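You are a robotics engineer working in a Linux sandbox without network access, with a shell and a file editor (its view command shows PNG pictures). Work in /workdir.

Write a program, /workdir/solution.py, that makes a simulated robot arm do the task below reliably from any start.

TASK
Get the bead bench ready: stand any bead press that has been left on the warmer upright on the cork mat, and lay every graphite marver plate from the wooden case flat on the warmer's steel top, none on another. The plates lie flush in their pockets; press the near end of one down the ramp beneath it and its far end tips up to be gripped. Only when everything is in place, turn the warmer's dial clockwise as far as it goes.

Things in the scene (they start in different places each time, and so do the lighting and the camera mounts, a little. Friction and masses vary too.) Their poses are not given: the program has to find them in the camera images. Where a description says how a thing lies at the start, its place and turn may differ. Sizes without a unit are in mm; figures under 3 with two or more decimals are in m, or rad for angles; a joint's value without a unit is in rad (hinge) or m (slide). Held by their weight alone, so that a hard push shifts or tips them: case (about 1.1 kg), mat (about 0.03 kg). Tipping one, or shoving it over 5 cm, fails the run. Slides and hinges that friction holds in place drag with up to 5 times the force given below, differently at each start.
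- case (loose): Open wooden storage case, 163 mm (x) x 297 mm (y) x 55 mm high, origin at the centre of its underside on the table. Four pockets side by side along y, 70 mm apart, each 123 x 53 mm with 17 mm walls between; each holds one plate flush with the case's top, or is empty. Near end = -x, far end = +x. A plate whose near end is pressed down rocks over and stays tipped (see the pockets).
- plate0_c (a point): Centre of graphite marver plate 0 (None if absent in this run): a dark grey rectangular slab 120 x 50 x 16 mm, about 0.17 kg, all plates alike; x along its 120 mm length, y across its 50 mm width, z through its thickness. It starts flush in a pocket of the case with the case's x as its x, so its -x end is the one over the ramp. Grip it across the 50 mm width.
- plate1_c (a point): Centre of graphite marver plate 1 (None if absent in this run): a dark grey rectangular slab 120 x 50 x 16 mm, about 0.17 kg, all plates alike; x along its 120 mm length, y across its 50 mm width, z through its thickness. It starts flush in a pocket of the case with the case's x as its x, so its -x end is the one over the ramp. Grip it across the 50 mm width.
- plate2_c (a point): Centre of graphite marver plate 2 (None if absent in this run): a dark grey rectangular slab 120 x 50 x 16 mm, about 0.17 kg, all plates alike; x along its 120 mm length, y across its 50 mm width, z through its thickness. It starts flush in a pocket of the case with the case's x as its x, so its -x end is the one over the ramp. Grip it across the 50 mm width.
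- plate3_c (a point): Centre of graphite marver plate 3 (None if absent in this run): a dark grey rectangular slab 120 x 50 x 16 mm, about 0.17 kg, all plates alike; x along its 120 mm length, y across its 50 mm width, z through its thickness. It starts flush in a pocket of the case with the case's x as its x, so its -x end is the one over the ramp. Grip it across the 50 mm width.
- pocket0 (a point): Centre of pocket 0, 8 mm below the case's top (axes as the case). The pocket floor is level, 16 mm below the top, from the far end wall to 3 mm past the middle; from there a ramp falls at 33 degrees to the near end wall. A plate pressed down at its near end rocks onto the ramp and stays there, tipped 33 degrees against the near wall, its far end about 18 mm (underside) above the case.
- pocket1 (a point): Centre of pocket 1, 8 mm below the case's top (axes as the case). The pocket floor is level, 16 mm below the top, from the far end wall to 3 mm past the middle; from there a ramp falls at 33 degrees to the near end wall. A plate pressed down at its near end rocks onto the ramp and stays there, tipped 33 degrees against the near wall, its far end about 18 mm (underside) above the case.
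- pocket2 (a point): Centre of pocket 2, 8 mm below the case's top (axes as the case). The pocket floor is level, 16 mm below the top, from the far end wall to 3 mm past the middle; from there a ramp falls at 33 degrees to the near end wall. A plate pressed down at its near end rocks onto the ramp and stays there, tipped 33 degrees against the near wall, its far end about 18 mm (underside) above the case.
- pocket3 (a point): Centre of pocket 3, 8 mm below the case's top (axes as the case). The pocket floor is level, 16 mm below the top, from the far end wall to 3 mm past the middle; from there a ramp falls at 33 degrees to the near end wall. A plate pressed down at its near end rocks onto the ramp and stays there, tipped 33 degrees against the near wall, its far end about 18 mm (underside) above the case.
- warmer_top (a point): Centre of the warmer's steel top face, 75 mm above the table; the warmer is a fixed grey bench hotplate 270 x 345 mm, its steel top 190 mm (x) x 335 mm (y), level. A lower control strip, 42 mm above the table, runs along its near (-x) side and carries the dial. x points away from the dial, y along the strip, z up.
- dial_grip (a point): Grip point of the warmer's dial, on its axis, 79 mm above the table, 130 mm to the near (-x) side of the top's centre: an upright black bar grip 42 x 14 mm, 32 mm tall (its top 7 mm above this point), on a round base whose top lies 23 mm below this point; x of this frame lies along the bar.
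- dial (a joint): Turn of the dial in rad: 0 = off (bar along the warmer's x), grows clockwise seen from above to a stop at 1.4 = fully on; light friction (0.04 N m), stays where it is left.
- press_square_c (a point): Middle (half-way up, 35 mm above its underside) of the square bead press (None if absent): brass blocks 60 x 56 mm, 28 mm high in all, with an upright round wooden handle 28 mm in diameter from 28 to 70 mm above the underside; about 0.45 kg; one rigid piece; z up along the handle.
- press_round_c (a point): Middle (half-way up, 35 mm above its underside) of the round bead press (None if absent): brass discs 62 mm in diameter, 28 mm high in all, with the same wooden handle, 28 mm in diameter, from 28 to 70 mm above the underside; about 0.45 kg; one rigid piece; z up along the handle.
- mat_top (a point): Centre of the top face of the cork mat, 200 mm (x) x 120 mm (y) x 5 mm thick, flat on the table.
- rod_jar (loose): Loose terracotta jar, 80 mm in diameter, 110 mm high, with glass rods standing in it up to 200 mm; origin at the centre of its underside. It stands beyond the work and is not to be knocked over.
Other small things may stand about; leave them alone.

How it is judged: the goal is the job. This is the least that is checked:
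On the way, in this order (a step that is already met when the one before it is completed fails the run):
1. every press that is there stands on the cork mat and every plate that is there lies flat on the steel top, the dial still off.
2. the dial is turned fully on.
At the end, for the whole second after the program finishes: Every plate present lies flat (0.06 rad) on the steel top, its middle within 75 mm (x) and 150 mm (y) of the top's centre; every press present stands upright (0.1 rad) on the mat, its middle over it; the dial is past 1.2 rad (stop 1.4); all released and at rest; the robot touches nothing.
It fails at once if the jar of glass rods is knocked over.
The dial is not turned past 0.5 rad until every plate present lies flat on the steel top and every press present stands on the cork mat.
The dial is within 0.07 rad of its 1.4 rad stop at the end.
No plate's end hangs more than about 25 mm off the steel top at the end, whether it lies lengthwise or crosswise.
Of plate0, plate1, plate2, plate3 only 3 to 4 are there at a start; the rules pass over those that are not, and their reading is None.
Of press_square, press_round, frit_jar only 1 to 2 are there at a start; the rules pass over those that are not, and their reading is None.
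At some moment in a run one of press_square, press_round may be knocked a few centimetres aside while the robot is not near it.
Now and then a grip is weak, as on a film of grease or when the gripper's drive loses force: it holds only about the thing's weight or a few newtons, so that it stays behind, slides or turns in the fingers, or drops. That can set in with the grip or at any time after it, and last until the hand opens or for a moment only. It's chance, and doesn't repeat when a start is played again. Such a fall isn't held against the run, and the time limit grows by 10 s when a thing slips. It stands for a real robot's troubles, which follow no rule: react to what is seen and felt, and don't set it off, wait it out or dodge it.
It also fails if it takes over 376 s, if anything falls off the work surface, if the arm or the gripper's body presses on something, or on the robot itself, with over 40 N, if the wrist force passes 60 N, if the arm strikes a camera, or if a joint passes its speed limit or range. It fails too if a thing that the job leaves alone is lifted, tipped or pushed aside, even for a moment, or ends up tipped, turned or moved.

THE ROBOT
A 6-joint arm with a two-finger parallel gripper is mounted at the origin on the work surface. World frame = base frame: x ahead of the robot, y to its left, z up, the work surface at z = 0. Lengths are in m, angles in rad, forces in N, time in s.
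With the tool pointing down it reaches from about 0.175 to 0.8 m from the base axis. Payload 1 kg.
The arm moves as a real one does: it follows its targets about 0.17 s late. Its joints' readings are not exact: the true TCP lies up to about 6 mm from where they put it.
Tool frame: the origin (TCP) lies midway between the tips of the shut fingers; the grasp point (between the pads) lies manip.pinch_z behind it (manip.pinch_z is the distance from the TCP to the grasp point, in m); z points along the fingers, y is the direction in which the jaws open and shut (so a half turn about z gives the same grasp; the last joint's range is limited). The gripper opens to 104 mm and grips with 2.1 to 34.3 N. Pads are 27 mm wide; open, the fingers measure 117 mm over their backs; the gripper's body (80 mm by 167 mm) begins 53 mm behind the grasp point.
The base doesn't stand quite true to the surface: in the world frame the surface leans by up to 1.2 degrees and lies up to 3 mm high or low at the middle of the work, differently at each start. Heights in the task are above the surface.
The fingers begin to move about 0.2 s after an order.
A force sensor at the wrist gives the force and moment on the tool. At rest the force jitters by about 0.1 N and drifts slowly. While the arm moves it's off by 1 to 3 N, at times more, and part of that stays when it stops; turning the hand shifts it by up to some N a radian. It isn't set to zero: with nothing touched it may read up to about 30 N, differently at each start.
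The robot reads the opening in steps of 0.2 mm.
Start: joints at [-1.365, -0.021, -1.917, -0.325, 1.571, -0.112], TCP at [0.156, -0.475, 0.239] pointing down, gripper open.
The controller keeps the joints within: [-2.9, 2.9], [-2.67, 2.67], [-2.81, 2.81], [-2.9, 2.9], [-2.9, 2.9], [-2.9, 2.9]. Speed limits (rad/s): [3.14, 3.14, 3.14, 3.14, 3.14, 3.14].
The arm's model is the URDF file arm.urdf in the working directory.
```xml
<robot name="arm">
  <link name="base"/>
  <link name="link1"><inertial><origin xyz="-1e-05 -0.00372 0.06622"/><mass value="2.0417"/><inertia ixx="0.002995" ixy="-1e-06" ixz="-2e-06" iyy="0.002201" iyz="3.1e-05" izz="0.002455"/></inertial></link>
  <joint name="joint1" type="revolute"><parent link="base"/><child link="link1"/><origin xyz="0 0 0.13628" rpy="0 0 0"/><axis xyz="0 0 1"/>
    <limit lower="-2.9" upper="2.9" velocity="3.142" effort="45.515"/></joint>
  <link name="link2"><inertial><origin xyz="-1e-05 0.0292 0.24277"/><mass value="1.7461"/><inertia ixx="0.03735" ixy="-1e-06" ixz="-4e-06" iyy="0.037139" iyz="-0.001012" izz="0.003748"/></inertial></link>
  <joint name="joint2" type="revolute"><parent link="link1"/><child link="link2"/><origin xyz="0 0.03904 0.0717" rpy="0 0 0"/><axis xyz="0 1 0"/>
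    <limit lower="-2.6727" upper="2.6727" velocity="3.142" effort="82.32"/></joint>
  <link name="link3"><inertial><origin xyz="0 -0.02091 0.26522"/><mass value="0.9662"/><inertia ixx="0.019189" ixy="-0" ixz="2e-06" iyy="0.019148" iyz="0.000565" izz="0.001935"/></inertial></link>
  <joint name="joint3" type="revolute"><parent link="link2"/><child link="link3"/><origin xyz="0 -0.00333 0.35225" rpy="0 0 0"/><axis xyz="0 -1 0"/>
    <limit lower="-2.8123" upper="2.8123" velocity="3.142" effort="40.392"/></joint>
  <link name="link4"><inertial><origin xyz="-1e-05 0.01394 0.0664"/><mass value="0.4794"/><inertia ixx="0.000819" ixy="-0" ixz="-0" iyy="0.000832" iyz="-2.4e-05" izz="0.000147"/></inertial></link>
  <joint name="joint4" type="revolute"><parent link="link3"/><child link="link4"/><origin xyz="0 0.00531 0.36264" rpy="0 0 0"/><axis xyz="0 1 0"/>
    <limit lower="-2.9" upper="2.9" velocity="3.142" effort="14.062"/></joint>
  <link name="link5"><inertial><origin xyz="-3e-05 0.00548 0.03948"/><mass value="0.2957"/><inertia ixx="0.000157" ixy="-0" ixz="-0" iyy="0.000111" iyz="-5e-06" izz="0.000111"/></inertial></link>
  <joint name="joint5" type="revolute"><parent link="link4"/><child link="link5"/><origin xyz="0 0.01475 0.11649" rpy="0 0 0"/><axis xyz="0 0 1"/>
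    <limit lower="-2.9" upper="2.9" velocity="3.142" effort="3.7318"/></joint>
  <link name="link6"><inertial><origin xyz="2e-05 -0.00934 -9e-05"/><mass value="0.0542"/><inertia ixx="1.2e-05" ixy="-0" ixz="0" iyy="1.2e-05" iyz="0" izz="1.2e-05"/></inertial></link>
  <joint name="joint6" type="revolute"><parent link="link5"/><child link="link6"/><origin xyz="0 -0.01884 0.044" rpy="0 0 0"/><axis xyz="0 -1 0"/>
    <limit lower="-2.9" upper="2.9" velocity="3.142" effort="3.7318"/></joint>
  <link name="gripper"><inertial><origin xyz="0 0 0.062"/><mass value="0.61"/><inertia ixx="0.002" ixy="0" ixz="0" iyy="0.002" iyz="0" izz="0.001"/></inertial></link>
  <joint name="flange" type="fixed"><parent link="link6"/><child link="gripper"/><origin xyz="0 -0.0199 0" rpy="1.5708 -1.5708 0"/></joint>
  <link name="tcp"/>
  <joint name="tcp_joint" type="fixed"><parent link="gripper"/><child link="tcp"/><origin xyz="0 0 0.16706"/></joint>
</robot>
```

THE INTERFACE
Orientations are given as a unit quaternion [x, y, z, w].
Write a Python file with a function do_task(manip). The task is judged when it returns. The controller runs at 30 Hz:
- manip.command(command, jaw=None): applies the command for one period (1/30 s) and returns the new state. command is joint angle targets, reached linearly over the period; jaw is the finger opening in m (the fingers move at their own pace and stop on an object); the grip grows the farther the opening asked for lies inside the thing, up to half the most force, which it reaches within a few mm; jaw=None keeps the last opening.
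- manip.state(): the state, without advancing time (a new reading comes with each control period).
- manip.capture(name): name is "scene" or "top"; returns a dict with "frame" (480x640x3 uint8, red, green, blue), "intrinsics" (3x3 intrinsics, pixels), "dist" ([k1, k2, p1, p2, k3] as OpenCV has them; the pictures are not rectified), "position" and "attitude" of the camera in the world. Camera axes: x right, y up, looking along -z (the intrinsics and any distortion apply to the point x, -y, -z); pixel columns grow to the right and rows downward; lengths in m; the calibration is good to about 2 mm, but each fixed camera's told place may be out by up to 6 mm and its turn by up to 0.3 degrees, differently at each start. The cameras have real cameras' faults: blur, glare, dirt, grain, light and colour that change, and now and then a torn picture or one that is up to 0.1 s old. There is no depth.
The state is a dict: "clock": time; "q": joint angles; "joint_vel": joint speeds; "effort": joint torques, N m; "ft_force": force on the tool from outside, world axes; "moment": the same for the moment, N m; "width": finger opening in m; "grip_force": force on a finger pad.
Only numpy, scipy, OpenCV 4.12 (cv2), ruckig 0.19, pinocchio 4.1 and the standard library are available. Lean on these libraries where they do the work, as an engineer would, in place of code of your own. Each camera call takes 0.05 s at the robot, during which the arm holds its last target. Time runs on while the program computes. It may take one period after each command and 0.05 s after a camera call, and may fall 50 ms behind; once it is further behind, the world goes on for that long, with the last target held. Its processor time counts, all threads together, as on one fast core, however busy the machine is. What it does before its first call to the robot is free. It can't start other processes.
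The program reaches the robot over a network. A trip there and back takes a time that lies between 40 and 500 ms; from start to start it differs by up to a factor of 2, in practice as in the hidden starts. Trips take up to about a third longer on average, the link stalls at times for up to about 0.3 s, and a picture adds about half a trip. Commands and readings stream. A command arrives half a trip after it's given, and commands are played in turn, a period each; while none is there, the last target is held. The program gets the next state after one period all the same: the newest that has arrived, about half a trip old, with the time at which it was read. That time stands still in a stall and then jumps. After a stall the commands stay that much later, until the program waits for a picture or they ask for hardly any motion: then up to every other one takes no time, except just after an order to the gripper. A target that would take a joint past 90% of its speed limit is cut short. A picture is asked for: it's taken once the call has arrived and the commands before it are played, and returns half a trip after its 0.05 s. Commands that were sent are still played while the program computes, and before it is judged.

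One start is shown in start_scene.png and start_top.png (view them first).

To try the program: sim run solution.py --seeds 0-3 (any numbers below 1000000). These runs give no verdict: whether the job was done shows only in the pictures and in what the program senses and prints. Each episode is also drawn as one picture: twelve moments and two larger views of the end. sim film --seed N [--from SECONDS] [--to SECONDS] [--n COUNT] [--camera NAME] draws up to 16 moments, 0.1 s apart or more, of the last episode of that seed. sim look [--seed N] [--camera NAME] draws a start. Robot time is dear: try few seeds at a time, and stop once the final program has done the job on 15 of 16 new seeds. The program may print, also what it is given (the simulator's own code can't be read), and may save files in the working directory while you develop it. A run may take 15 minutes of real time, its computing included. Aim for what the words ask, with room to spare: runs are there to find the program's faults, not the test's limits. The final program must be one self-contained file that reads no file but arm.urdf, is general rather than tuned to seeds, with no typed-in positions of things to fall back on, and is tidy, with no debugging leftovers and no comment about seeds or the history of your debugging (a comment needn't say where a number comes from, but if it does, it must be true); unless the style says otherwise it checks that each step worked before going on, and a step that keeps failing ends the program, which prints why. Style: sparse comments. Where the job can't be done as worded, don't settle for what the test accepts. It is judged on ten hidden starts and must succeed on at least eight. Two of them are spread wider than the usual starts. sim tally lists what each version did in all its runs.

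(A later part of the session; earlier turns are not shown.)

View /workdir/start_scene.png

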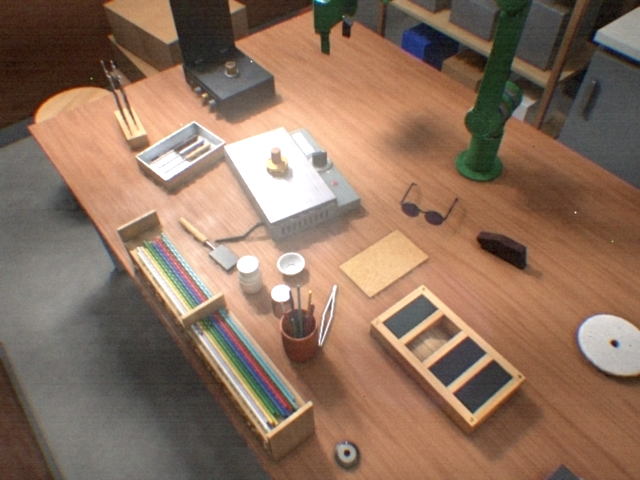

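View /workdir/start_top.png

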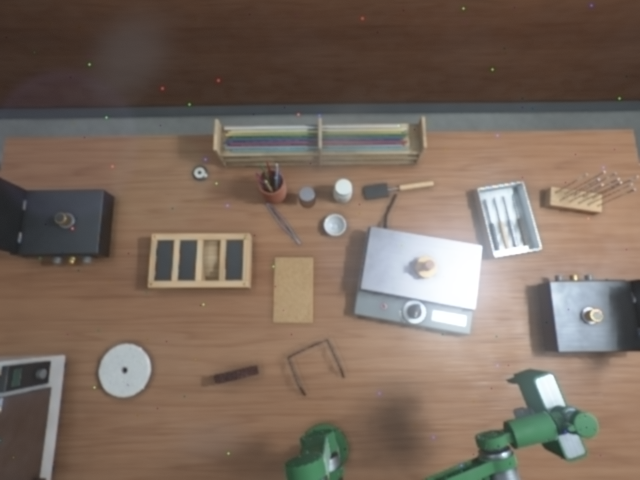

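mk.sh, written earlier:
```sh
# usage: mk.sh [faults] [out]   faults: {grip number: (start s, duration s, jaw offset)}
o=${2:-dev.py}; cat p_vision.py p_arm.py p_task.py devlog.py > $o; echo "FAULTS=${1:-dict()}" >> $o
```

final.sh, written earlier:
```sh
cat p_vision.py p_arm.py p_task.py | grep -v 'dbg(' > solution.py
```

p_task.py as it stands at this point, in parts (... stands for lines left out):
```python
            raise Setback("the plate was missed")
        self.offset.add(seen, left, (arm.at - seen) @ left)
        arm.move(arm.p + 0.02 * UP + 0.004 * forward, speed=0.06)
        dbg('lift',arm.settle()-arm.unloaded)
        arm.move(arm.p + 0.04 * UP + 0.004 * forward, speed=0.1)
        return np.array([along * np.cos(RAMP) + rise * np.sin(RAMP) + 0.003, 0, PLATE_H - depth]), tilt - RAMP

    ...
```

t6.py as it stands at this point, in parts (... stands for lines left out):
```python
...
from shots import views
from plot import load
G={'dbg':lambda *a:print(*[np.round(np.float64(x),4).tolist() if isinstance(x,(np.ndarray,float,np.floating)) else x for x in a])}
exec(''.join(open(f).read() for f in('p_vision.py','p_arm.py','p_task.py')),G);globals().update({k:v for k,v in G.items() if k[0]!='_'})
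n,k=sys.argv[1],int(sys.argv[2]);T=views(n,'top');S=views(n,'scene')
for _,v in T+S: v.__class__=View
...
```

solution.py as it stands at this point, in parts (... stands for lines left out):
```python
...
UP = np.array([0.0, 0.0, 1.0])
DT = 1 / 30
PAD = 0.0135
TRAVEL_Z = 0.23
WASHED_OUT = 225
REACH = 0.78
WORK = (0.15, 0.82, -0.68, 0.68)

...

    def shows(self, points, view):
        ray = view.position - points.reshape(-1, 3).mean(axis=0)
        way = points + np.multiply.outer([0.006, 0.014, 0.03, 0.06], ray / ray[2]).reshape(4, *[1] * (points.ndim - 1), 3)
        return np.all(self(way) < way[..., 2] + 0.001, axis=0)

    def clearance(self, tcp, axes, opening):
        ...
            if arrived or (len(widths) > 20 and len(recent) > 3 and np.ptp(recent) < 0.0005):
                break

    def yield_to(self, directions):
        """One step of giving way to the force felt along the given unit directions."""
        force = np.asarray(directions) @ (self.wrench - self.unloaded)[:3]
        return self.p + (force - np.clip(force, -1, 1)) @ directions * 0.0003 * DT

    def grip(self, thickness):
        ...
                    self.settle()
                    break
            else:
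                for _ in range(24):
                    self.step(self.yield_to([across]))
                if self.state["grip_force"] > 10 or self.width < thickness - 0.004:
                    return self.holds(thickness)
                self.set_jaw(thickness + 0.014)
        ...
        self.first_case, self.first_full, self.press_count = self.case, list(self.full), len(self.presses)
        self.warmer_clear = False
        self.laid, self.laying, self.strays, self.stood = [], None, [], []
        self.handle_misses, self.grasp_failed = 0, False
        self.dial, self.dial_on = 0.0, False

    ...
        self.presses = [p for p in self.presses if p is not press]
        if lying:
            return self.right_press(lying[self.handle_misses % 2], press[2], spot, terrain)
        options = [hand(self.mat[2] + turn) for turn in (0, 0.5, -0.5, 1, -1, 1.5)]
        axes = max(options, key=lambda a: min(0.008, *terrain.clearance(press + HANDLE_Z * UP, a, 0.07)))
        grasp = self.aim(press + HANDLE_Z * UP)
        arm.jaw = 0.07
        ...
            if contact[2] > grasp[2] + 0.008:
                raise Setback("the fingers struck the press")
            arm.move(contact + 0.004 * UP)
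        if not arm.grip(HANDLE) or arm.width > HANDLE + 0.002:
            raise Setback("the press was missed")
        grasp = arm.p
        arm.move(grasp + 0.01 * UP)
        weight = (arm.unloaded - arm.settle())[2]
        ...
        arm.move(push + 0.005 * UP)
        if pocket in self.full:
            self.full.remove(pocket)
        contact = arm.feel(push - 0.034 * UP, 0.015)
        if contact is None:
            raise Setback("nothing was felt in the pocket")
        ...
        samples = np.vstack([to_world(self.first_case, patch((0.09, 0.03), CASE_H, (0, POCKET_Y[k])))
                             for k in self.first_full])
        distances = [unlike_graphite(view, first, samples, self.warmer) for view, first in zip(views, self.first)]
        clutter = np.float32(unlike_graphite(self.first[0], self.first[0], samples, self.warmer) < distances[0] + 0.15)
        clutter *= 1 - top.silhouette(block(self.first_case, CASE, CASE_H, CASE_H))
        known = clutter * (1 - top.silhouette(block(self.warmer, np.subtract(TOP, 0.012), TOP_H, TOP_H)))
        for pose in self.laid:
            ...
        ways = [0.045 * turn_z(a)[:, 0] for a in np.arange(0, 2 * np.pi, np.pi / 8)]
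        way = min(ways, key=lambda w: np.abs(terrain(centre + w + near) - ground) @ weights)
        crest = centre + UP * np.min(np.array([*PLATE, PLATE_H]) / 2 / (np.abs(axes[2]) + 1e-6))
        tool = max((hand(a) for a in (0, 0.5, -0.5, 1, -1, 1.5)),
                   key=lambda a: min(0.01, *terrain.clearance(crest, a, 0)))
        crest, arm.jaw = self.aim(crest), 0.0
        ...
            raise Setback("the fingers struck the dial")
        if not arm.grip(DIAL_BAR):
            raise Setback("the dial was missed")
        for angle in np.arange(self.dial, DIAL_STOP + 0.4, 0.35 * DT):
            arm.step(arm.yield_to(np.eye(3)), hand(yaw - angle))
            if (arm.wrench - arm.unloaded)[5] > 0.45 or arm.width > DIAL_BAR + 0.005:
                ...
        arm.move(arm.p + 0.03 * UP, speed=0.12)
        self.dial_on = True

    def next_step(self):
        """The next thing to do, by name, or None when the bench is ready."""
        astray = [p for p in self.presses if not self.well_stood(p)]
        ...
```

```bash
cd /workdir; python - <<'E'
def rep(a,b):
    global s
    assert a in s,a
    s=s.replace(a,b)
s=open('p_task.py').read()
a=s.index("        for angle in np.arange(self.dial"); b=s.index("    def next_step")
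s=s[:a]+'''        for angle in np.arange(self.dial, DIAL_STOP + 0.18, 0.35 * DT):
            arm.step(arm.yield_to(np.eye(3), 0.0003), hand(yaw - angle))
            if arm.width > DIAL_BAR + 0.003:
                break
        arm.hold(0.5)
        loaded = arm.hold(0.2)
        # The bar lags behind the hand by as much as it has prised the fingers apart.
        heading = arm.forward(arm.state["q"])[1][:, 0]
        lag = max(arm.width - DIAL_BAR, 0) / (2 * PAD)
        self.dial = np.clip(wrap(yaw - np.arctan2(heading[1], heading[0])) - lag, 0, DIAL_STOP)
        dbg('dial',wrap(yaw - np.arctan2(heading[1], heading[0])) - lag,arm.width)
        arm.set_jaw(0.032)
        torque = (loaded - arm.settle())[5]
        dbg('torque',torque)
        if torque < 0.33 or self.dial < DIAL_STOP - 0.08:
            raise Setback("the dial did not reach its stop")
        arm.move(arm.p + 0.03 * UP, speed=0.12)
        self.dial_on = True

'''+s[b:]
rep("arm.feel(push - 0.034 * UP, 0.015)","arm.feel(push - 0.034 * UP - 0.006 * forward, 0.015, 6)")
rep('''        options = [hand(self.mat[2] + turn) for turn in (0, 0.5, -0.5, 1, -1, 1.5)]
''','''        options = [hand(self.mat[2] + turn) for turn in TURNS[::-1 if self.press_misses % 2 else 1]]
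''')
rep('''        if not arm.grip(HANDLE) or arm.width > HANDLE + 0.002:
''','''        if not arm.grip(HANDLE) or arm.width > HANDLE + 0.002:
            self.press_misses += 1
''')
rep("self.handle_misses, self.grasp_failed = 0, False","self.press_misses, self.handle_misses, self.grasp_failed = 0, 0, False")
rep("(hand(a) for a in (0, 0.5, -0.5, 1, -1, 1.5))","(hand(a) for a in TURNS)")
rep('''        clutter = np.float32(unlike_graphite(self.first[0], self.first[0], samples, self.warmer) < distances[0] + 0.15)
''','''        at_first = unlike_graphite(self.first[0], self.first[0], samples, self.warmer)
        clutter = np.float32(at_first < distances[0] + 0.15)
''')
rep("        dbg('lift',arm.settle()-arm.unloaded)\n","")
open('p_task.py','w').write(s)
s=open('p_arm.py').read()
rep("def yield_to(self, directions):","def yield_to(self, directions, gain):")
rep("* 0.0003 * DT","* gain * DT")
rep('''                for _ in range(24):
                    self.step(self.yield_to([across]))
''','''                for steps in range(90):
                    self.step(self.yield_to([across], 0.0005))
                    if steps > 22 and abs((self.wrench - self.unloaded)[:3] @ across) < 1.3:
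                        break
''')
open('p_arm.py','w').write(s)
s=open('p_vision.py').read()
rep("TRAVEL_Z = 0.23\n","TRAVEL_Z = 0.23\nTURNS = (0, 0.5, -0.5, 1, -1, 1.5)\n")
rep('''        way = points + np.multiply.outer([0.006, 0.014, 0.03, 0.06], ray / ray[2]).reshape(4, *[1] * (points.ndim - 1), 3)
''','''        way = np.array([points + rise * ray / ray[2] for rise in (0.006, 0.014, 0.03, 0.06)])
''')
open('p_vision.py','w').write(s)
E
sh final.sh; sed -n '1,30p;571,1250p' solution.py | head -c 29000
```

```bash
cd /workdir; sh mk.sh; sim run dev.py --seeds 104-107 | grep -v -e ' de ' -e align -e pockets -e ' peak ' -e lift -e ' warmer ' -e presses
```

```text
"""Bead bench: presses onto the cork mat, marver plates onto the warmer, then the dial on."""
from itertools import product

import cv2
import numpy as np
import pinocchio as pin
from scipy.optimize import differential_evolution, minimize
from scipy.spatial.transform import Rotation

cv2.setNumThreads(1)

CASE, CASE_H = (0.163, 0.297), 0.055
POCKET_Y = (-0.105, -0.035, 0.035, 0.105)
PLATE, PLATE_H = (0.120, 0.050), 0.016
TOP, TOP_H = (0.190, 0.335), 0.075
STRIP_X, STRIP_H = -0.175, 0.042
MAT, MAT_H = (0.200, 0.120), 0.005
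DIAL_X, DIAL_Z, DIAL_BAR, DIAL_STOP = -0.130, 0.079, 0.014, 1.4
SLOT_Y = (-0.12, -0.04, 0.04, 0.12)
HANDLE, HANDLE_Z = 0.028, 0.040
RAMP = np.radians(33)
UP = np.array([0.0, 0.0, 1.0])
DT = 1 / 30
PAD = 0.0135
TRAVEL_Z = 0.23
TURNS = (0, 0.5, -0.5, 1, -1, 1.5)
WASHED_OUT = 225
REACH = 0.78
WORK = (0.15, 0.82, -0.68, 0.68)


def hand(yaw, tilt=0.0):
    """Tool axes pointing down, jaws across the yaw; tilt swings the fingers towards the yaw."""
    c, s = np.cos(tilt), np.sin(tilt)
    return turn_z(yaw) @ np.array([[c, 0, s], [0, -1, 0], [s, 0, -c]])


class Arm:
    def __init__(self, manip):
        self.manip = manip
        self.model = pin.buildModelFromUrdf("arm.urdf")
        self.data, self.tcp = self.model.createData(), self.model.getFrameId("tcp")
        self.state = manip.state()
        self.q = np.array(self.state["q"])
        self.p, self.axes = self.forward(self.q)
        self.jaw = None
        self.unloaded = self.wrench

    def forward(self, q):
        pin.framesForwardKinematics(self.model, self.data, np.asarray(q))
        pose = self.data.oMf[self.tcp]
        return pose.translation.copy(), pose.rotation.copy()

    def inverse(self, p, axes, q):
        for _ in range(40):
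            at, turn = self.forward(q)
            error = np.concatenate([p - at, pin.log3(axes @ turn.T)])
            if np.linalg.norm(error) < 1e-5:
                if np.all(np.abs(q) < self.model.upperPositionLimit - 0.02):
                    return q
                break
            jacobian = pin.computeFrameJacobian(self.model, self.data, q, self.tcp, pin.LOCAL_WORLD_ALIGNED)
            change = np.linalg.lstsq(jacobian, error, rcond=1e-3)[0]
            q = q + change / max(1, np.abs(change).max() / 0.3)
        raise Setback(f"{p.round(3)} is out of reach")

    def reaches(self, p, axes):
        try:
            q = self.inverse(p, axes, np.array([np.arctan2(p[1], p[0]), 0.3, -1.9, -0.6, np.pi / 2, 0]))
        except Setback:
            return False
        return -2.72 < q[2] < -0.3

    @property
    def at(self):
        return self.forward(self.state["q"])[0]

    @property
    def width(self):
        return self.state["width"]

    @property
    def wrench(self):
        return np.concatenate([self.state["ft_force"], self.state["moment"]])

    def step(self, p=None, axes=None):
        p, axes = self.p if p is None else p, self.axes if axes is None else axes
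        self.q = self.inverse(p, axes, self.q)
        self.p, self.axes = np.array(p), axes
        self.state = self.manip.command(self.q, self.jaw)

    def hold(self, seconds):
        """Stay put for a while; returns the mean wrench."""
        readings, until = [], self.state["clock"] + seconds
        while len(readings) < seconds / DT or self.state["clock"] < until:
            self.step()
            readings.append(self.wrench)
        return np.mean(readings, axis=0)

    def settle(self):
        for _ in range(45):
            if np.abs(self.state["q"] - self.q).max() < 0.004:
                break
            self.step()
        return self.hold(0.2)

    def move(self, p, axes=None, speed=0.35, bow=0.0):
        """Go in a straight line, or one whose middle is displaced by bow."""
        start, first = self.p, self.axes
        swing = pin.log3((first if axes is None else axes) @ first.T)

        def pose(s):
            return start + s * (p - start) + 4 * s * (1 - s) * bow, pin.exp3(s * swing) @ first
        joints = [self.q]
        for s in np.linspace(0, 1, 11)[1:]:
            joints.append(self.inverse(*pose(s), joints[-1]))
        travel, distance = 10 * np.abs(np.diff(joints, axis=0)).max(), np.linalg.norm(p - start)
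        seconds = max(1.5 * distance / speed, np.sqrt(5 * distance), travel / 1.1, np.sqrt(travel), 0.15)
        for t in np.linspace(0, 1, int(seconds / DT) + 2)[1:]:
            self.step(*pose(t * t * (3 - 2 * t)))

    def feel(self, target, speed=0.012, limit=2.5, zero=None):
        """Creep to the target; returns where a contact stopped the hand, or None."""
        zero = self.settle() if zero is None else zero
        start, distance = self.p, np.linalg.norm(target - self.p)
        direction = (target - start) / max(distance, 1e-9)
        gone = waited = before = 0
        while waited < 45 and (gone < distance or (target - self.at) @ direction > 0.0015):
            # Commands must not run on while the readings are stalled.
            if gone < distance and (self.p - self.at) @ direction < 0.003 + 0.55 * speed:
                gone, waited = min(gone + speed * DT, distance), 0
            waited += 1
            self.step(start + gone * direction)
            force = (zero - self.wrench)[:3] @ direction
            if (force + before) / 2 > limit:
                contact = self.at
                self.step(self.p - direction * ((self.p - contact) @ direction))
                return contact
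            before = force
        return None

    def set_jaw(self, opening):
        self.jaw = opening
        widths = []
        while len(widths) < 60:
            self.step()
            widths.append((self.state["clock"], self.width))
            recent = [w for t, w in widths if t > widths[-1][0] - 0.2]
            arrived = abs(self.width - opening) < 0.0015
            if arrived or (len(widths) > 20 and len(recent) > 3 and np.ptp(recent) < 0.0005):
                break

    def yield_to(self, directions, gain):
        """One step of giving way to the force felt along the given unit directions."""
        force = np.asarray(directions) @ (self.wrench - self.unloaded)[:3]
        return self.p + (force - np.clip(force, -1, 1)) @ directions * gain * DT

    def grip(self, thickness):
        """Close gently, centring the hand on a thing that does not give; True if it is held firmly."""
        self.unloaded, across = self.settle(), self.axes[:, 1]
        for _ in range(5):
            self.jaw = self.width
            while self.jaw > thickness - 0.008:
                self.jaw -= 0.03 * DT
                self.step()
                push, gap = (self.wrench - self.unloaded)[:3] @ across, self.width - thickness
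                if abs(push) > 2 and gap > 0.003:
                    self.jaw = self.width + 0.002
                    self.move(self.p + np.sign(push) * gap / 2 * across)
                    self.settle()
                    break
            else:
                for steps in range(90):
                    self.step(self.yield_to([across], 0.0005))
                    if steps > 22 and abs((self.wrench - self.unloaded)[:3] @ across) < 1.3:
                        break
                if self.state["grip_force"] > 10 or self.width < thickness - 0.004:
                    return self.holds(thickness)
                self.set_jaw(thickness + 0.014)
        return False

    def holds(self, thickness):
        return -0.004 < self.width - thickness < 0.006

    def lay_down(self, goal, reach, zero):
        """Swing a drooping plate flat about its low end, which is at reach from the goal."""
        length = np.linalg.norm(reach)
        steep = np.arcsin(min(1, (self.at[2] - goal[2] + 0.004) / length))
        lift = self.at[2] - goal[2] - length * np.sin(steep)

        def arc(angle):
            return goal + reach * (1 - np.cos(angle)) + (length * np.sin(angle) + lift) * UP
        self.move(self.p + 0.012 * UP)
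        self.move(arc(steep) + 0.012 * UP, speed=0.1)
        self.move(arc(steep), speed=0.03)
        angle = steep
        for _ in range(360):
            force = (self.wrench - zero)[2]
            lift += 0.0008 * DT * max(force - 6, 0)
            angle -= 0.3 * DT * (force < 12)
            if angle < 0.1 or force > 25:
                break
            self.step(arc(angle))


class Offsets:
    """Where the arm finds things minus where the camera sees them, learnt along the way."""

    def __init__(self):
        self.samples = []

    def add(self, where, direction, value):
        if abs(value) < 0.022:
            self.samples.append((np.array(where[:2]), np.array(direction), value))

    def __call__(self, where):
        normal, right = np.eye(3) * 0.2, np.zeros(3)
        for place, direction, value in self.samples:
            weight = 1 / (np.sum((place - where[:2]) ** 2) + 0.04 ** 2)
            normal += weight * np.outer(direction, direction)
            right += weight * value * direction
        return np.linalg.solve(normal, right)

    def margin(self, where):
        """How far above a surface to slow down."""
        felt = any(d[2] and np.linalg.norm(p - where[:2]) < 0.12 for p, d, _ in self.samples)
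        return 0.008 if felt else 0.02


class Bench:
    def __init__(self, manip):
        self.manip, self.arm, self.offset = manip, Arm(manip), Offsets()
        self.home = self.arm.p, self.arm.axes
        self.first = self.top, self.scene = [self.view(name) for name in ("top", "scene")]
        self.case = find_case(self.top)
        self.warmer = find_warmer(self.top, self.scene, self.case)
        self.mat = find_mat(self.top, self.scene, self.case, self.warmer)
        align(self.scene, self.case, self.warmer)
        self.full = full_pockets(self.top, self.scene, self.case)
        self.presses = presses_on_warmer(self.top, self.scene, self.warmer)
        self.first_case, self.first_full, self.press_count = self.case, list(self.full), len(self.presses)
        self.warmer_clear = False
        self.laid, self.laying, self.strays, self.stood = [], None, [], []
        self.press_misses, self.handle_misses, self.grasp_failed = 0, 0, False
        self.dial, self.dial_on = 0.0, False

    def view(self, name):
        return View([self.manip.capture(name) for _ in range(3)])

    def views(self):
        top, scene = self.view("top"), self.view("scene")
        scene.position, scene.axes = self.first[1].position, self.first[1].axes
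        return top, scene

    def aim(self, point):
        return point + self.offset(point)

    def terrain(self, without=None):
        presses = [p for p in self.presses if p is not without]
        return Terrain(self.case, self.full, self.warmer, self.mat, presses, self.laid, self.strays)

    def rise(self):
        if self.arm.p[2] < TRAVEL_Z - 0.01:
            self.arm.move(np.append(self.arm.p[:2], TRAVEL_Z))

    def travel(self, point, axes):
        """Cross the bench up high, keeping away from the tall things behind it."""
        self.rise()
        middle, span = (self.arm.p[0] + point[0]) / 2, abs(self.arm.p[1] - point[1])
        bow = np.clip(self.warmer[0] - 0.02 - middle, -span / 4, 0)
        self.arm.move(np.append(point[:2], TRAVEL_Z), axes, bow=np.array([bow, 0, 0]))

    def let_go(self):
        arm = self.arm
        if arm.jaw and arm.jaw < arm.width - 0.002:
            arm.set_jaw(min(arm.width + 0.012, 0.1))
        arm.move(arm.p + 0.03 * UP, speed=0.12)

    def look(self):
        y = np.clip(self.arm.p[1], -0.2, 0.2)
        self.travel([0.23 - 0.3 * abs(y), y], hand(0))
        self.arm.settle()
        self.top, self.scene = self.views()
        self.strays = []
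        if self.full:
            self.case = fit_case(self.top, self.case)
        self.mat = follow_mat(self.top, self.mat)
        self.track_presses()
        self.track_plates()

    def track_presses(self):
        def likely(points):
            beside = ~within(self.case, CASE, self.top.slide(points, CASE_H), 0.015)
            beside &= ~within(self.warmer, TOP, self.top.slide(points, TOP_H), 0.012)
            off = np.max(np.abs(to_local(self.mat, points)[..., :2]) - np.array(MAT) / 2, axis=-1)
            return beside * np.interp(off, [0.02, 0.08, 0.4], [1, 0.65, 0.45])

        def recall(places, count):
            """Glare can hide a press: one that the hand has not disturbed is taken to be where it was."""
            unseen = [p for p in places if all(np.linalg.norm(p[:2] - f[:2]) > 0.06 for f in found)]
            return unseen[:max(count - len(found), 0)]
        waiting = [p for p in self.presses if p[2] == TOP_H]
        found = [] if self.warmer_clear else presses_on_warmer(self.top, self.scene, self.warmer)
        found += recall(waiting, len(waiting))
        self.press_count = min(max(self.press_count, len(found) + len(self.stood)), 2)
        count = self.press_count - len(found)
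        least = 0.35 if count > len(self.stood) else 0.45
        for point in presses_elsewhere([self.top, self.scene], self.first, count, least, likely):
            found.append(np.append(point[:2], MAT_H * within(self.mat, MAT, point)))
        self.presses = found + recall(self.stood, self.press_count)

    def track_plates(self):
        """Keep only those plates on record that are still seen where they were laid."""
        if self.laying:
            pose, tcp, grip = self.laying
            seen, sharpness = fit_flat_plate(self.top, pose)
            error = tcp - to_world(seen, grip)
            if sharpness > 0.4 and np.linalg.norm(error[:2]) < 0.018:
                for direction in np.eye(3)[:2]:
                    self.offset.add(tcp, direction, error @ direction)
                pose = seen
            self.laid.append(pose)
            self.laying = None
        self.laid = [pose for pose in self.laid if self.plate_is_at(pose)]

    def plate_is_at(self, pose):
        z = TOP_H + PLATE_H
        zones = to_world(pose, [patch((0.03, 0.03), z, (x, 0)) for x in (-0.035, 0, 0.035)])
        around = to_world(pose, patch((0.17, 0.09), TOP_H))
        around = around[within(self.warmer, TOP, around, -0.004)]
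        verdicts = []
        for view in (self.top, self.scene):
            level = np.median(view.sample(view.light, zones), axis=1).max()
            if level < np.log(WASHED_OUT + 12):
                verdicts.append(np.percentile(view.sample(view.light, around), 85) - level > 0.09)
        seen, sharpness = fit_flat_plate(self.top, pose)
        moved = np.any(np.abs(seen - pose) > [0.018, 0.012, 0.12]) and sharpness > 0.35
        return not moved and (any(verdicts) or not verdicts)

    def press_fell(self):
        return sum(p[2] < TOP_H for p in self.presses) > len(self.stood)

    def well_stood(self, press):
        """Well on the mat, and put there by the hand rather than by a fall."""
        return within(self.mat, MAT, press, -0.024) and (
            not self.press_fell() or any(np.linalg.norm(press[:2] - spot[:2]) < 0.03 for spot in self.stood))

    def mat_spot(self, terrain, last):
        """A free place on the mat; the first of two presses leaves room for the other."""
        base = stencil((0.094, 0.094))
        base = base[np.linalg.norm(base, axis=-1) < 0.046]
        wish = [-0.015 if last else 0.04, 0, MAT_H]
        spots = patch((0.128, 0.048), MAT_H)
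        for spot in spots[np.argsort(np.linalg.norm((spots - wish) * [1, 3, 0], axis=1))]:
            if terrain(to_world(self.mat, spot + base), True).max() < 2 * MAT_H:
                return to_world(self.mat, spot)
        raise Setback("there is no room on the mat")

    def move_press(self, press):
        arm, terrain = self.arm, self.terrain(without=press)
        spot = self.mat_spot(terrain, last=sum(not self.well_stood(p) for p in self.presses) == 1)
        lying = self.press_fell() and press[2] < TOP_H and lying_press(self.top, self.first[0], press)
        self.stood = [p for p in self.presses if p is not press and self.well_stood(p)]
        self.presses = [p for p in self.presses if p is not press]
        if lying:
            return self.right_press(lying[self.handle_misses % 2], press[2], spot, terrain)
        options = [hand(self.mat[2] + turn) for turn in TURNS[::-1 if self.press_misses % 2 else 1]]
        axes = max(options, key=lambda a: min(0.008, *terrain.clearance(press + HANDLE_Z * UP, a, 0.07)))
        grasp = self.aim(press + HANDLE_Z * UP)
        arm.jaw = 0.07
        self.travel(grasp, axes)
        arm.move(grasp + 0.046 * UP)
        contact = arm.feel(grasp, 0.03, 4)
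        if contact is not None:
            if contact[2] > grasp[2] + 0.008:
                raise Setback("the fingers struck the press")
            arm.move(contact + 0.004 * UP)
        if not arm.grip(HANDLE) or arm.width > HANDLE + 0.002:
            self.press_misses += 1
            raise Setback("the press was missed")
        grasp = arm.p
        arm.move(grasp + 0.01 * UP)
        weight = (arm.unloaded - arm.settle())[2]
        if weight < 1.8:
            arm.feel(grasp, limit=5)
            raise Setback("the press did not come up with the hand")
        way = np.linspace(press, spot, 40)[:, None] + patch((0.08, 0.08), 0, step=0.01)
        z = grasp[2] - press[2] + max(terrain(way).max(), press[2]) + 0.03
        goal = self.aim(spot) + (grasp - self.aim(press))[2] * UP
        arm.move(np.append(arm.p[:2], z))
        arm.move(np.append(goal[:2], z), hand(self.mat[2]), speed=0.25)
        arm.settle()
        if not arm.holds(HANDLE):
            raise Setback("the press was dropped")
        arm.move(goal + 0.04 * UP, speed=0.2)
        zero = arm.settle()
        contact = arm.feel(goal + 0.014 * UP, 0.03, 4, zero)
        if contact is None:
            contact = arm.feel(goal - 0.02 * UP, 0.015, 4, zero)
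        if contact is None or not arm.holds(HANDLE):
            raise Setback("the press slipped on the way down")
        arm.set_jaw(0.052)
        arm.move(arm.p + 0.045 * UP, speed=0.12)
        self.stood.append(spot)

    def right_press(self, pose, floor, spot, terrain):
        """Lift a fallen press by the handle, tilt it past its balance and let it drop onto its base."""
        arm, radial = self.arm, np.arctan2(pose[1], pose[0])
        yaw = radial + np.clip(wrap(pose[2] - radial), -2.7, 2.7)
        grasp = to_world(pose, [0.038, 0, floor + 0.019])
        tilt = -0.3 if min(terrain.clearance(grasp, hand(yaw, -0.3), 0.07)) > 0.008 else 0.0
        grasp, arm.jaw = self.aim(grasp), 0.07
        self.travel(grasp, hand(radial))
        arm.move(arm.p, hand(yaw, tilt))
        arm.move(grasp + 0.055 * UP)
        contact = arm.feel(grasp, 0.03, 4)
        if contact is not None and contact[2] > grasp[2] + 0.008 or not arm.grip(HANDLE):
            self.handle_misses += 1
            raise Setback("the fallen press's handle was missed")
        goal = self.aim(spot + 0.045 * turn_z(self.mat[2])[:, 0] + 0.05 * UP)
        arm.move(np.append(arm.p[:2], 0.15), speed=0.15)
        arm.move(arm.p, hand(radial))
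        arm.move(np.append(goal[:2], 0.15), hand(self.mat[2], 0.7), speed=0.2)
        arm.move(goal + 0.035 * UP, speed=0.15)
        contact = arm.feel(goal - 0.02 * UP, 0.015, 2)
        if contact is None or not arm.holds(HANDLE):
            raise Setback("the fallen press slipped")
        arm.set_jaw(0.075)
        arm.hold(0.5)

    def take_plate(self, pocket, feel_level=True):
        """Tip the plate and lift it out; returns the TCP and the hand's tilt in the plate's frame."""
        arm, yaw = self.arm, self.case[2]
        forward, left, _ = turn_z(yaw).T
        normal = np.cos(RAMP) * UP - np.sin(RAMP) * forward
        seen = to_world(self.case, [0, POCKET_Y[pocket], CASE_H])
        tilt = next((t for t in (RAMP, 0.45, 0.3) if arm.reaches(seen - 0.03 * forward, hand(yaw, t))), 0.15)
        axes, corner = hand(yaw, tilt), PAD * np.sin(tilt)
        arm.jaw = 0.0
        if feel_level:
            probe = self.aim(seen + 0.04 * forward + corner * UP)
            self.travel(probe, axes)
            arm.move(probe + self.offset.margin(probe) * UP)
            contact = arm.feel(probe - 0.02 * UP)
            if contact is None:
                raise Setback("nothing was felt in the pocket")
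            level = contact[2] - corner
            self.offset.add(contact, UP, level - CASE_H)
            arm.move(contact + 0.006 * UP)
        else:
            level = self.aim(seen)[2]
            self.travel(seen - 0.021 * forward, axes)
        push = np.append(self.aim(seen - 0.021 * forward)[:2], level + corner)
        arm.move(push + 0.005 * UP)
        if pocket in self.full:
            self.full.remove(pocket)
        contact = arm.feel(push - 0.034 * UP - 0.006 * forward, 0.015, 6)
        if contact is None:
            raise Setback("nothing was felt in the pocket")
        if contact[2] > push[2] - 0.004:
            raise Setback("the plate did not tip")
        # A tipped plate's upper face meets the level of the case's top 7.7 mm before the pocket's centre.
        face = contact @ normal - PAD * abs(axes[:, 0] @ normal)
        crossing = (level * normal[2] - face) / np.sin(RAMP)
        self.offset.add(contact, forward, crossing + 0.0077 - seen @ forward)
        rise, depth = corner + 0.003, 0.0135
        along = (depth + rise * normal[2]) / np.sin(RAMP)
        grasp = (crossing + along) * forward + (push @ left) * left + (level + rise) * UP
        arm.move(contact + 0.03 * UP)
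        arm.jaw = 0.078
        arm.move(grasp - 0.026 * axes[:, 2])
        contact = arm.feel(grasp, 0.025, 4)
        if contact is not None:
            if contact[2] > grasp[2] + 0.005:
                raise Setback("the fingers struck the plate")
            arm.move(contact + 0.002 * UP)
        if not arm.grip(PLATE[1]):
            raise Setback("the plate was missed")
        self.offset.add(seen, left, (arm.at - seen) @ left)
        arm.move(arm.p + 0.02 * UP + 0.004 * forward, speed=0.06)
        arm.move(arm.p + 0.04 * UP + 0.004 * forward, speed=0.1)
        return np.array([along * np.cos(RAMP) + rise * np.sin(RAMP) + 0.003, 0, PLATE_H - depth]), tilt - RAMP

    def free_slot(self):
        """Slots fill from the end away from the case, so that no plate is carried over another."""
        terrain, side = self.terrain(), np.sign(to_local(self.warmer, [*self.case[:2], 0])[1])
        for y in side * np.array([*SLOT_Y, *np.arange(-0.135, 0.136, 0.005)]):
            if terrain(to_world(self.warmer, patch((0.13, 0.08), 0, (0, y)))).max() < TOP_H + 0.002:
                return np.append(to_world(self.warmer, [0, y, 0])[:2], self.warmer[2])
        raise Setback("there is no room on the warmer")

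    def lay_plate(self, grip, tilt):
        arm, slot = self.arm, self.free_slot()
        goal = self.aim(to_world(slot, grip + TOP_H * UP))
        self.rise()
        if arm.holds(PLATE[1]):
            self.travel(goal, hand(slot[2], np.clip(tilt, -0.5, 0.5)))
        zero = arm.settle()
        if not arm.holds(PLATE[1]):
            raise Setback("the plate was dropped")
        margin = self.offset.margin(goal)
        contact = arm.feel(goal + margin * UP, 0.045, 3, zero)
        drooping = contact is not None and contact[2] > goal[2] + margin + 0.008 and abs(grip[0]) > 0.01
        if drooping:
            arm.lay_down(goal, -np.sign(grip[0]) * (0.06 + abs(grip[0])) * turn_z(slot[2])[:, 0], zero)
        contact = arm.feel(np.append(arm.p[:2], goal[2] - 0.02), 0.013, 6, zero)
        if contact is None or not arm.holds(PLATE[1]):
            raise Setback("the plate slipped on the way down")
        self.let_go()
        if not drooping and abs(contact[2] - goal[2]) < margin + 0.004:
            self.offset.add(contact, UP, contact[2] - TOP_H - grip[2])
            self.laying = slot, contact, grip

    def find_strays(self):
        """Locate the plates that are neither in their pockets nor laid, with the arm out of the way."""
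        self.travel(*self.home)
        self.arm.settle()
        views = self.views()
        top = views[0]
        samples = np.vstack([to_world(self.first_case, patch((0.09, 0.03), CASE_H, (0, POCKET_Y[k])))
                             for k in self.first_full])
        distances = [unlike_graphite(view, first, samples, self.warmer) for view, first in zip(views, self.first)]
        at_first = unlike_graphite(self.first[0], self.first[0], samples, self.warmer)
        clutter = np.float32(at_first < distances[0] + 0.15)
        clutter *= 1 - top.silhouette(block(self.first_case, CASE, CASE_H, CASE_H))
        known = clutter * (1 - top.silhouette(block(self.warmer, np.subtract(TOP, 0.012), TOP_H, TOP_H)))
        for pose in self.laid:
            known += top.silhouette(block(pose, np.add(PLATE, 0.008), TOP_H, TOP_H + PLATE_H))
        for k in self.full:
            known += top.silhouette(to_world(self.case, patch((0.126, 0.056), CASE_H, (0, POCKET_Y[k]))))
        pocketed = [[*to_world(self.case, [x, y, 0])[:2], self.case[2], pitch, 0]
                    for y in POCKET_Y for x, pitch in ((0, 0), (-0.005, -RAMP))]
        for _ in range(self.missing()):
            blob = plate_blob(top, distances[0], known)
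            if blob is not None:
                self.strays.append(fit_stray_plate(views, distances, blob, self.terrain(), pocketed))
                known += top.silhouette(plate_corners(*self.strays[-1]))
        if not self.strays:
            raise Setback("a plate is nowhere to be seen")

    def recover_plate(self):
        self.find_strays()
        self.strays.sort(key=lambda stray: stray[0][2])
        (centre, axes), terrain = self.strays.pop(), self.terrain()
        yaw = wrap(np.arctan2(-axes[0, 1], axes[1, 1]), np.pi)
        pose, level = np.append(centre[:2], yaw), abs(axes[2, 1]) < 0.3
        x, y, z = to_local(self.case, centre)
        pocket = int(np.argmin(np.abs(np.subtract(POCKET_Y, y))))
        if (level and abs(x) < 0.015 and abs(y - POCKET_Y[pocket]) < 0.008 and z < CASE_H + 0.004
                and abs(wrap(yaw - self.case[2])) < 0.15 and -0.2 < axes[2, 0] < 0.7):
            return self.lay_plate(*self.take_plate(pocket, feel_level=False))
        if axes[2, 2] > 0.99 and abs(centre[2] - TOP_H - PLATE_H / 2) < 0.004 and self.may_stay(pose):
            return self.laid.append(pose)
        plan = None if self.grasp_failed or abs(axes[2, 1]) > 0.6 else self.plan_grasp(centre, axes, terrain)
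        self.grasp_failed = plan is not None
        if plan is None:
            return self.drag_plate(centre, axes, terrain)
        arm, (tcp, tool, opening, grip, tilt) = self.arm, plan
        tcp, arm.jaw = self.aim(tcp), opening
        start = tcp - 0.035 * tool[:, 2]
        self.travel(start, tool)
        arm.move(start, speed=0.2)
        contact = arm.feel(tcp + 0.004 * tool[:, 2], 0.018, 3)
        if contact is not None:
            if (tcp - contact) @ tool[:, 2] > 0.009:
                raise Setback("the fingers struck something above the fallen plate")
            arm.move(contact - 0.001 * tool[:, 2])
        if not arm.grip(PLATE[1]):
            raise Setback("the fallen plate was missed")
        self.grasp_failed = False
        arm.move(arm.p + 0.05 * UP, speed=0.06)
        self.lay_plate(grip, tilt)

    def may_stay(self, pose):
        """Whether a flat plate on the warmer is well on it and leaves the other slots free."""
        x, y, _ = to_local(self.warmer, [*pose[:2], 0])
        in_slot = np.abs(np.subtract(SLOT_Y, y)).min() < 0.008 and abs(wrap(pose[2] - self.warmer[2])) < 0.08
        last = len(self.laid) + 1 == len(self.first_full)
        rim = to_world(pose, patch(np.add(PLATE, 0.012), 0))
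        apart = not any(within(other, PLATE, rim).any() for other in self.laid)
        return (in_slot or last) and apart and within(self.warmer, TOP, rim).all()

    def plan_grasp(self, centre, axes, terrain):
        yaw = np.arctan2(-axes[0, 1], axes[1, 1])
        if np.cos(yaw - np.arctan2(centre[1], centre[0])) < 0:
            yaw, axes = wrap(yaw + np.pi), axes * [-1, -1, 1]
        pitch, roll = np.arctan2(axes[2, 0], axes[:, 0] @ turn_z(yaw)[:, 0]), np.arcsin(axes[2, 1])
        if abs(pitch) > np.pi / 2:
            pitch, axes = wrap(pitch, np.pi), axes * [-1, 1, -1]
        plans = []
        for along, share, lean, sink, opening in product(
                (0, 0.015, -0.015, 0.03, -0.03, 0.044, -0.044), (1, 0.5, 0), (0, 0.15, -0.15),
                (0.005, 0.001), (0.078, 0.066)):
            tilt = share * np.clip(pitch, -0.6, 0.6)
            tool = Rotation.from_rotvec((roll + lean) * turn_z(yaw)[:, 0]).as_matrix() @ hand(yaw, tilt)
            tcp = centre + along * axes[:, 0] + sink * tool[:, 2]
            fingers, body = terrain.clearance(tcp, tool, opening)
            if fingers > -0.001 and body > 0:
                merit = (min(fingers, 0.002) + 0.5 * min(body, 0.012) + 0.6 * sink + 0.2 * opening
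                         - 0.06 * abs(along) - 0.02
```

```text
seed 104: ran (159.23 s, 4.88 s of it while the program computed)
  peaks (forces smoothed over 0.04 s; joint_speed as a share of its limit): {'wrist_N': 14.28, 'joint_speed': 0.48}
  printed:
    data/run_4333114786.pkl
       0.0 [0.4145, 0.3049, -0.0972] [0.5251, -0.2645, -0.0485] [0.5313, 0.0235, 0.05] [1, 2, 3]
      12.1 grip 0.0276 17.1463 [-0.5278, -0.239, 0.5384, -0.0541, 0.0578, -0.0055]
      13.0 weight 4.6902
      19.2 press down [0.001, 0.0, 0.0019] 0.0276
      33.6 level 0.0059 x 0.0072 tilt 0.576
      38.8 grip 0.0499 17.1416 [0.2154, 0.385, -0.1065, 0.0566, -0.0497, 0.0148]
      50.1 down [0.0008, -0.0015, -0.0049] 0.0499
      54.4 seen [0.0086, -0.0124] [-0.0013, 0.0106, -0.0046] 0.668
      64.4 grip 0.0276 17.1363 [-0.2625, -0.2157, 1.0439, -0.0209, 0.1217, 0.0049]
      65.3 weight 4.6682
      70.4 press down [0.001, -0.0002, -0.0001] 0.0276
      84.2 level 0.0069 x 0.0071 tilt 0.576
      89.4 grip 0.0499 17.0727 [0.2538, 0.4577, -0.2452, 0.0508, -0.0579, 0.0261]
      99.6 down [0.0013, -0.0008, 0.0007] 0.0499
     103.8 seen [0.008, -0.0114] [0.0019, -0.0003, -0.0259] 0.5968
     114.8 level 0.0079 x 0.0071 tilt 0.576
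     120.0 grip 0.0499 17.0596 [0.5089, 0.2977, 0.137, 0.0447, -0.0486, 0.0317]
     130.1 down [0.0014, -0.0007, 0.0007] 0.0499
     134.2 seen [0.0084, -0.0089] [0.0012, -0.0019, -0.0214] 0.6504
     142.1 recentre -2.5495 0.0078
     144.1 grip 0.014 17.1435 [0.6845, -1.1931, -0.1823, -0.0859, -0.0746, 0.0099]
     149.4 dial 1.4222 0.0181
     151.7 torque 0.8692
     155.7 The bench is ready.
seed 105: ran (159.33 s, 4.9 s of it while the program computed)
  peaks (forces smoothed over 0.04 s; joint_speed as a share of its limit): {'wrist_N': 15.86, 'joint_speed': 0.49}
  printed:
    data/run_4332588236.pkl
       0.0 [0.4091, -0.2302, -0.0687] [0.5175, 0.2833, -0.055] [0.45, 0.012, 0.0] [0, 1, 2]
      14.1 grip 0.0276 17.1504 [0.2233, -0.3815, -0.8518, -0.0421, -0.0298, -0.0006]
      14.9 weight 4.6415
      21.4 press down [0.001, 0.0001, 0.0001] 0.0276
      35.2 level 0.0063 x -0.0044 tilt 0.576
      39.3 recentre 2.3004 0.013
      41.7 grip 0.0499 17.0836 [0.0613, -0.0216, 0.4085, 0.0183, -0.0383, 0.016]
      52.4 down [0.0013, 0.0009, 0.001] 0.0499
      56.6 seen [-0.0073, -0.0037] [0.0043, 0.0007, -0.0216] 0.4705
      66.2 grip 0.0276 17.1484 [0.2606, -0.211, -0.6887, -0.1212, -0.0241, 0.0085]
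      67.1 weight 4.5597
      72.1 press down [0.0009, 0.0001, -0.0002] 0.0276
      85.5 level 0.0067 x -0.0042 tilt 0.576
      92.4 grip 0.0503 16.907 [-0.1107, -1.1811, 2.0583, -0.2343, -0.0781, -0.1233]
     102.2 down [0.0013, 0.0005, 0.0006] 0.0503
     106.4 seen [-0.0063, -0.005] [0.0004, 0.0016, 0.0056] 0.48
     117.5 level 0.0071 x -0.0041 tilt 0.576
     123.9 grip 0.0508 16.713 [-0.5893, -1.2373, 4.4487, -0.2124, -0.31, -0.1428]
     133.7 down [0.0015, 0.0003, 0.0009] 0.0508
     137.8 seen [-0.0065, -0.0061] [0.0015, 0.0002, 0.0337] 0.4832
     146.5 grip 0.014 17.0928 [2.0684, -0.4355, -0.6756, -0.0949, -0.3163, -0.0704]
     151.7 dial 1.4157 0.0179
     152.5 torque 0.7914
     155.7 The bench is ready.
seed 106: ran (213.57 s, 5.65 s of it while the program computed)
  peaks (forces smoothed over 0.04 s; joint_speed as a share of its limit): {'wrist_N': 18.99, 'joint_speed': 0.47}
  printed:
    data/run_4332674972.pkl
       0.0 [0.4944, 0.3304, 0.3674] [0.5101, -0.2925, -0.0548] [0.49, 0.064, 0.0] [0, 1, 2, 3]
      12.3 grip 0.0276 17.145 [-0.8857, -0.3681, 1.0555, 0.0485, 0.1145, 0.0132]
      13.2 weight 3.8868
      15.6 moving a press: the press was dropped
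      28.2 grip 0.0276 17.1424 [0.0509, -0.2159, 0.5129, -0.0027, 0.0071, 0.0113]
      29.1 weight 5.4796
      35.3 press down [0.0011, 0.0001, 0.0026] 0.0276
      50.5 level 0.0053 x 0.0074 tilt 0.576
      57.8 grip 0.0499 17.1061 [1.518, 1.8085, 1.2206, 0.3677, -0.2412, 0.1615]
      69.4 down [0.0007, -0.0014, -0.0074] 0.0499
      73.7 seen [0.0061, -0.0044] [0.0002, 0.0081, -0.0118] 0.6866
      83.8 grip 0.0276 17.1287 [-0.2212, 0.0993, 0.6487, 0.0113, 0.0637, 0.0028]
      84.7 weight 5.1032
      89.8 press down [0.0008, -0.0, 0.0] 0.0276
     104.0 level 0.0061 x 0.0059 tilt 0.576
     111.1 grip 0.0499 5.3449 [-0.5418, 1.1597, 0.8157, 0.3051, 0.0505, 0.1786]
     113.2 grip 0.0499 17.1243 [-0.1266, -0.5025, -0.1645, -0.046, 0.0479, -0.0047]
     123.6 down [0.0005, -0.0003, 0.002] 0.0499
     127.9 seen [0.0079, -0.0021] [-0.0013, -0.0011, -0.0248] 0.6363
     139.2 level 0.0066 x 0.0054 tilt 0.576
     144.4 grip 0.0499 17.1239 [0.1078, 0.8334, 0.1322, 0.1289, -0.0537, 0.0566]
     154.6 down [0.0011, -0.0006, -0.0001] 0.0499
     158.8 seen [0.0049, -0.0012] [0.0036, -0.0005, -0.0231] 0.6741
     170.3 level 0.0073 x 0.0051 tilt 0.576
     175.6 grip 0.0499 17.1044 [-2.3382, 0.3927, 1.3671, 0.112, 0.3036, 0.0687]
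     185.7 down [0.0015, -0.0005, 0.0011] 0.0499
     189.7 seen [0.0044, -0.0001] [0.0026, -0.001, -0.0093] 0.681
     198.5 grip 0.014 17.1045 [-0.3128, 0.5033, 1.8992, 0.0877, 0.1044, -0.1074]
     203.8 dial 1.4143 0.0181
     206.0 torque 0.897
     209.8 The bench is ready.
seed 107: ran (164.3 s, 4.81 s of it while the program computed)
  peaks (forces smoothed over 0.04 s; joint_speed as a share of its limit): {'wrist_N': 14.34, 'joint_speed': 0.49}
  printed:
    data/run_4332770345.pkl
       0.0 [0.453, 0.2805, 0.1224] [0.5198, -0.2782, -0.1242] [0.4804, 0.0009, 0.05] [0, 1, 2]
      11.9 grip 0.0276 17.118 [0.2068, 0.0269, -0.1816, 0.0063, -0.0324, 0.0213]
      12.8 weight 4.4013
      18.9 press down [0.0012, 0.0001, -0.002] 0.0276
      32.9 grip 0.0276 17.1173 [-0.0124, 0.2901, 0.3484, -0.0284, 0.0103, -0.0068]
      33.8 weight 4.0433
      41.0 press down [0.0011, 0.0, -0.0034] 0.0276
      55.6 level 0.0016 x 0.005 tilt 0.576
      59.8 recentre -2.9544 0.0125
      62.3 grip 0.0499 17.0744 [-0.0227, -0.3978, 0.1073, -0.0356, -0.0175, 0.004]
      72.5 down [0.001, -0.0017, 0.0054] 0.0499
      76.7 seen [0.0052, 0.0018] [-0.0002, 0.0022, 0.0017] 0.6627
      87.2 level 0.0015 x 0.0043 tilt 0.576
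      93.8 grip 0.0499 17.112 [-2.4699, 0.8591, 3.6561, 0.269, 0.0848, 0.1783]
     103.9 down [0.001, -0.0012, 0.0001] 0.0499
     108.3 seen [0.0046, 0.0025] [0.0016, -0.0011, -0.011] 0.6477
     119.2 level 0.0013 x 0.0039 tilt 0.576
     126.1 grip 0.0499 17.1384 [-3.4451, 0.6124, 4.7225, 0.1442, 0.2482, 0.1003]
     136.0 down [0.0011, -0.0014, -0.0] 0.0499
     140.0 seen [0.0045, 0.0032] [0.0013, -0.0018, -0.0054] 0.6869
     150.8 grip 0.014 17.0441 [6.5109, 0.3977, -2.9745, -0.0791, -1.281, -0.09]
     156.0 dial 1.4234 0.0181
     156.8 torque 0.8536
     160.8 The bench is ready.
seed 104 drawn, picture: /workdir/pics/film_50_104.png
seed 105 drawn, picture: /workdir/pics/film_50_105.png
seed 106 drawn, picture: /workdir/pics/film_50_106.png
seed 107 drawn, picture: /workdir/pics/film_50_107.png
4 run
```

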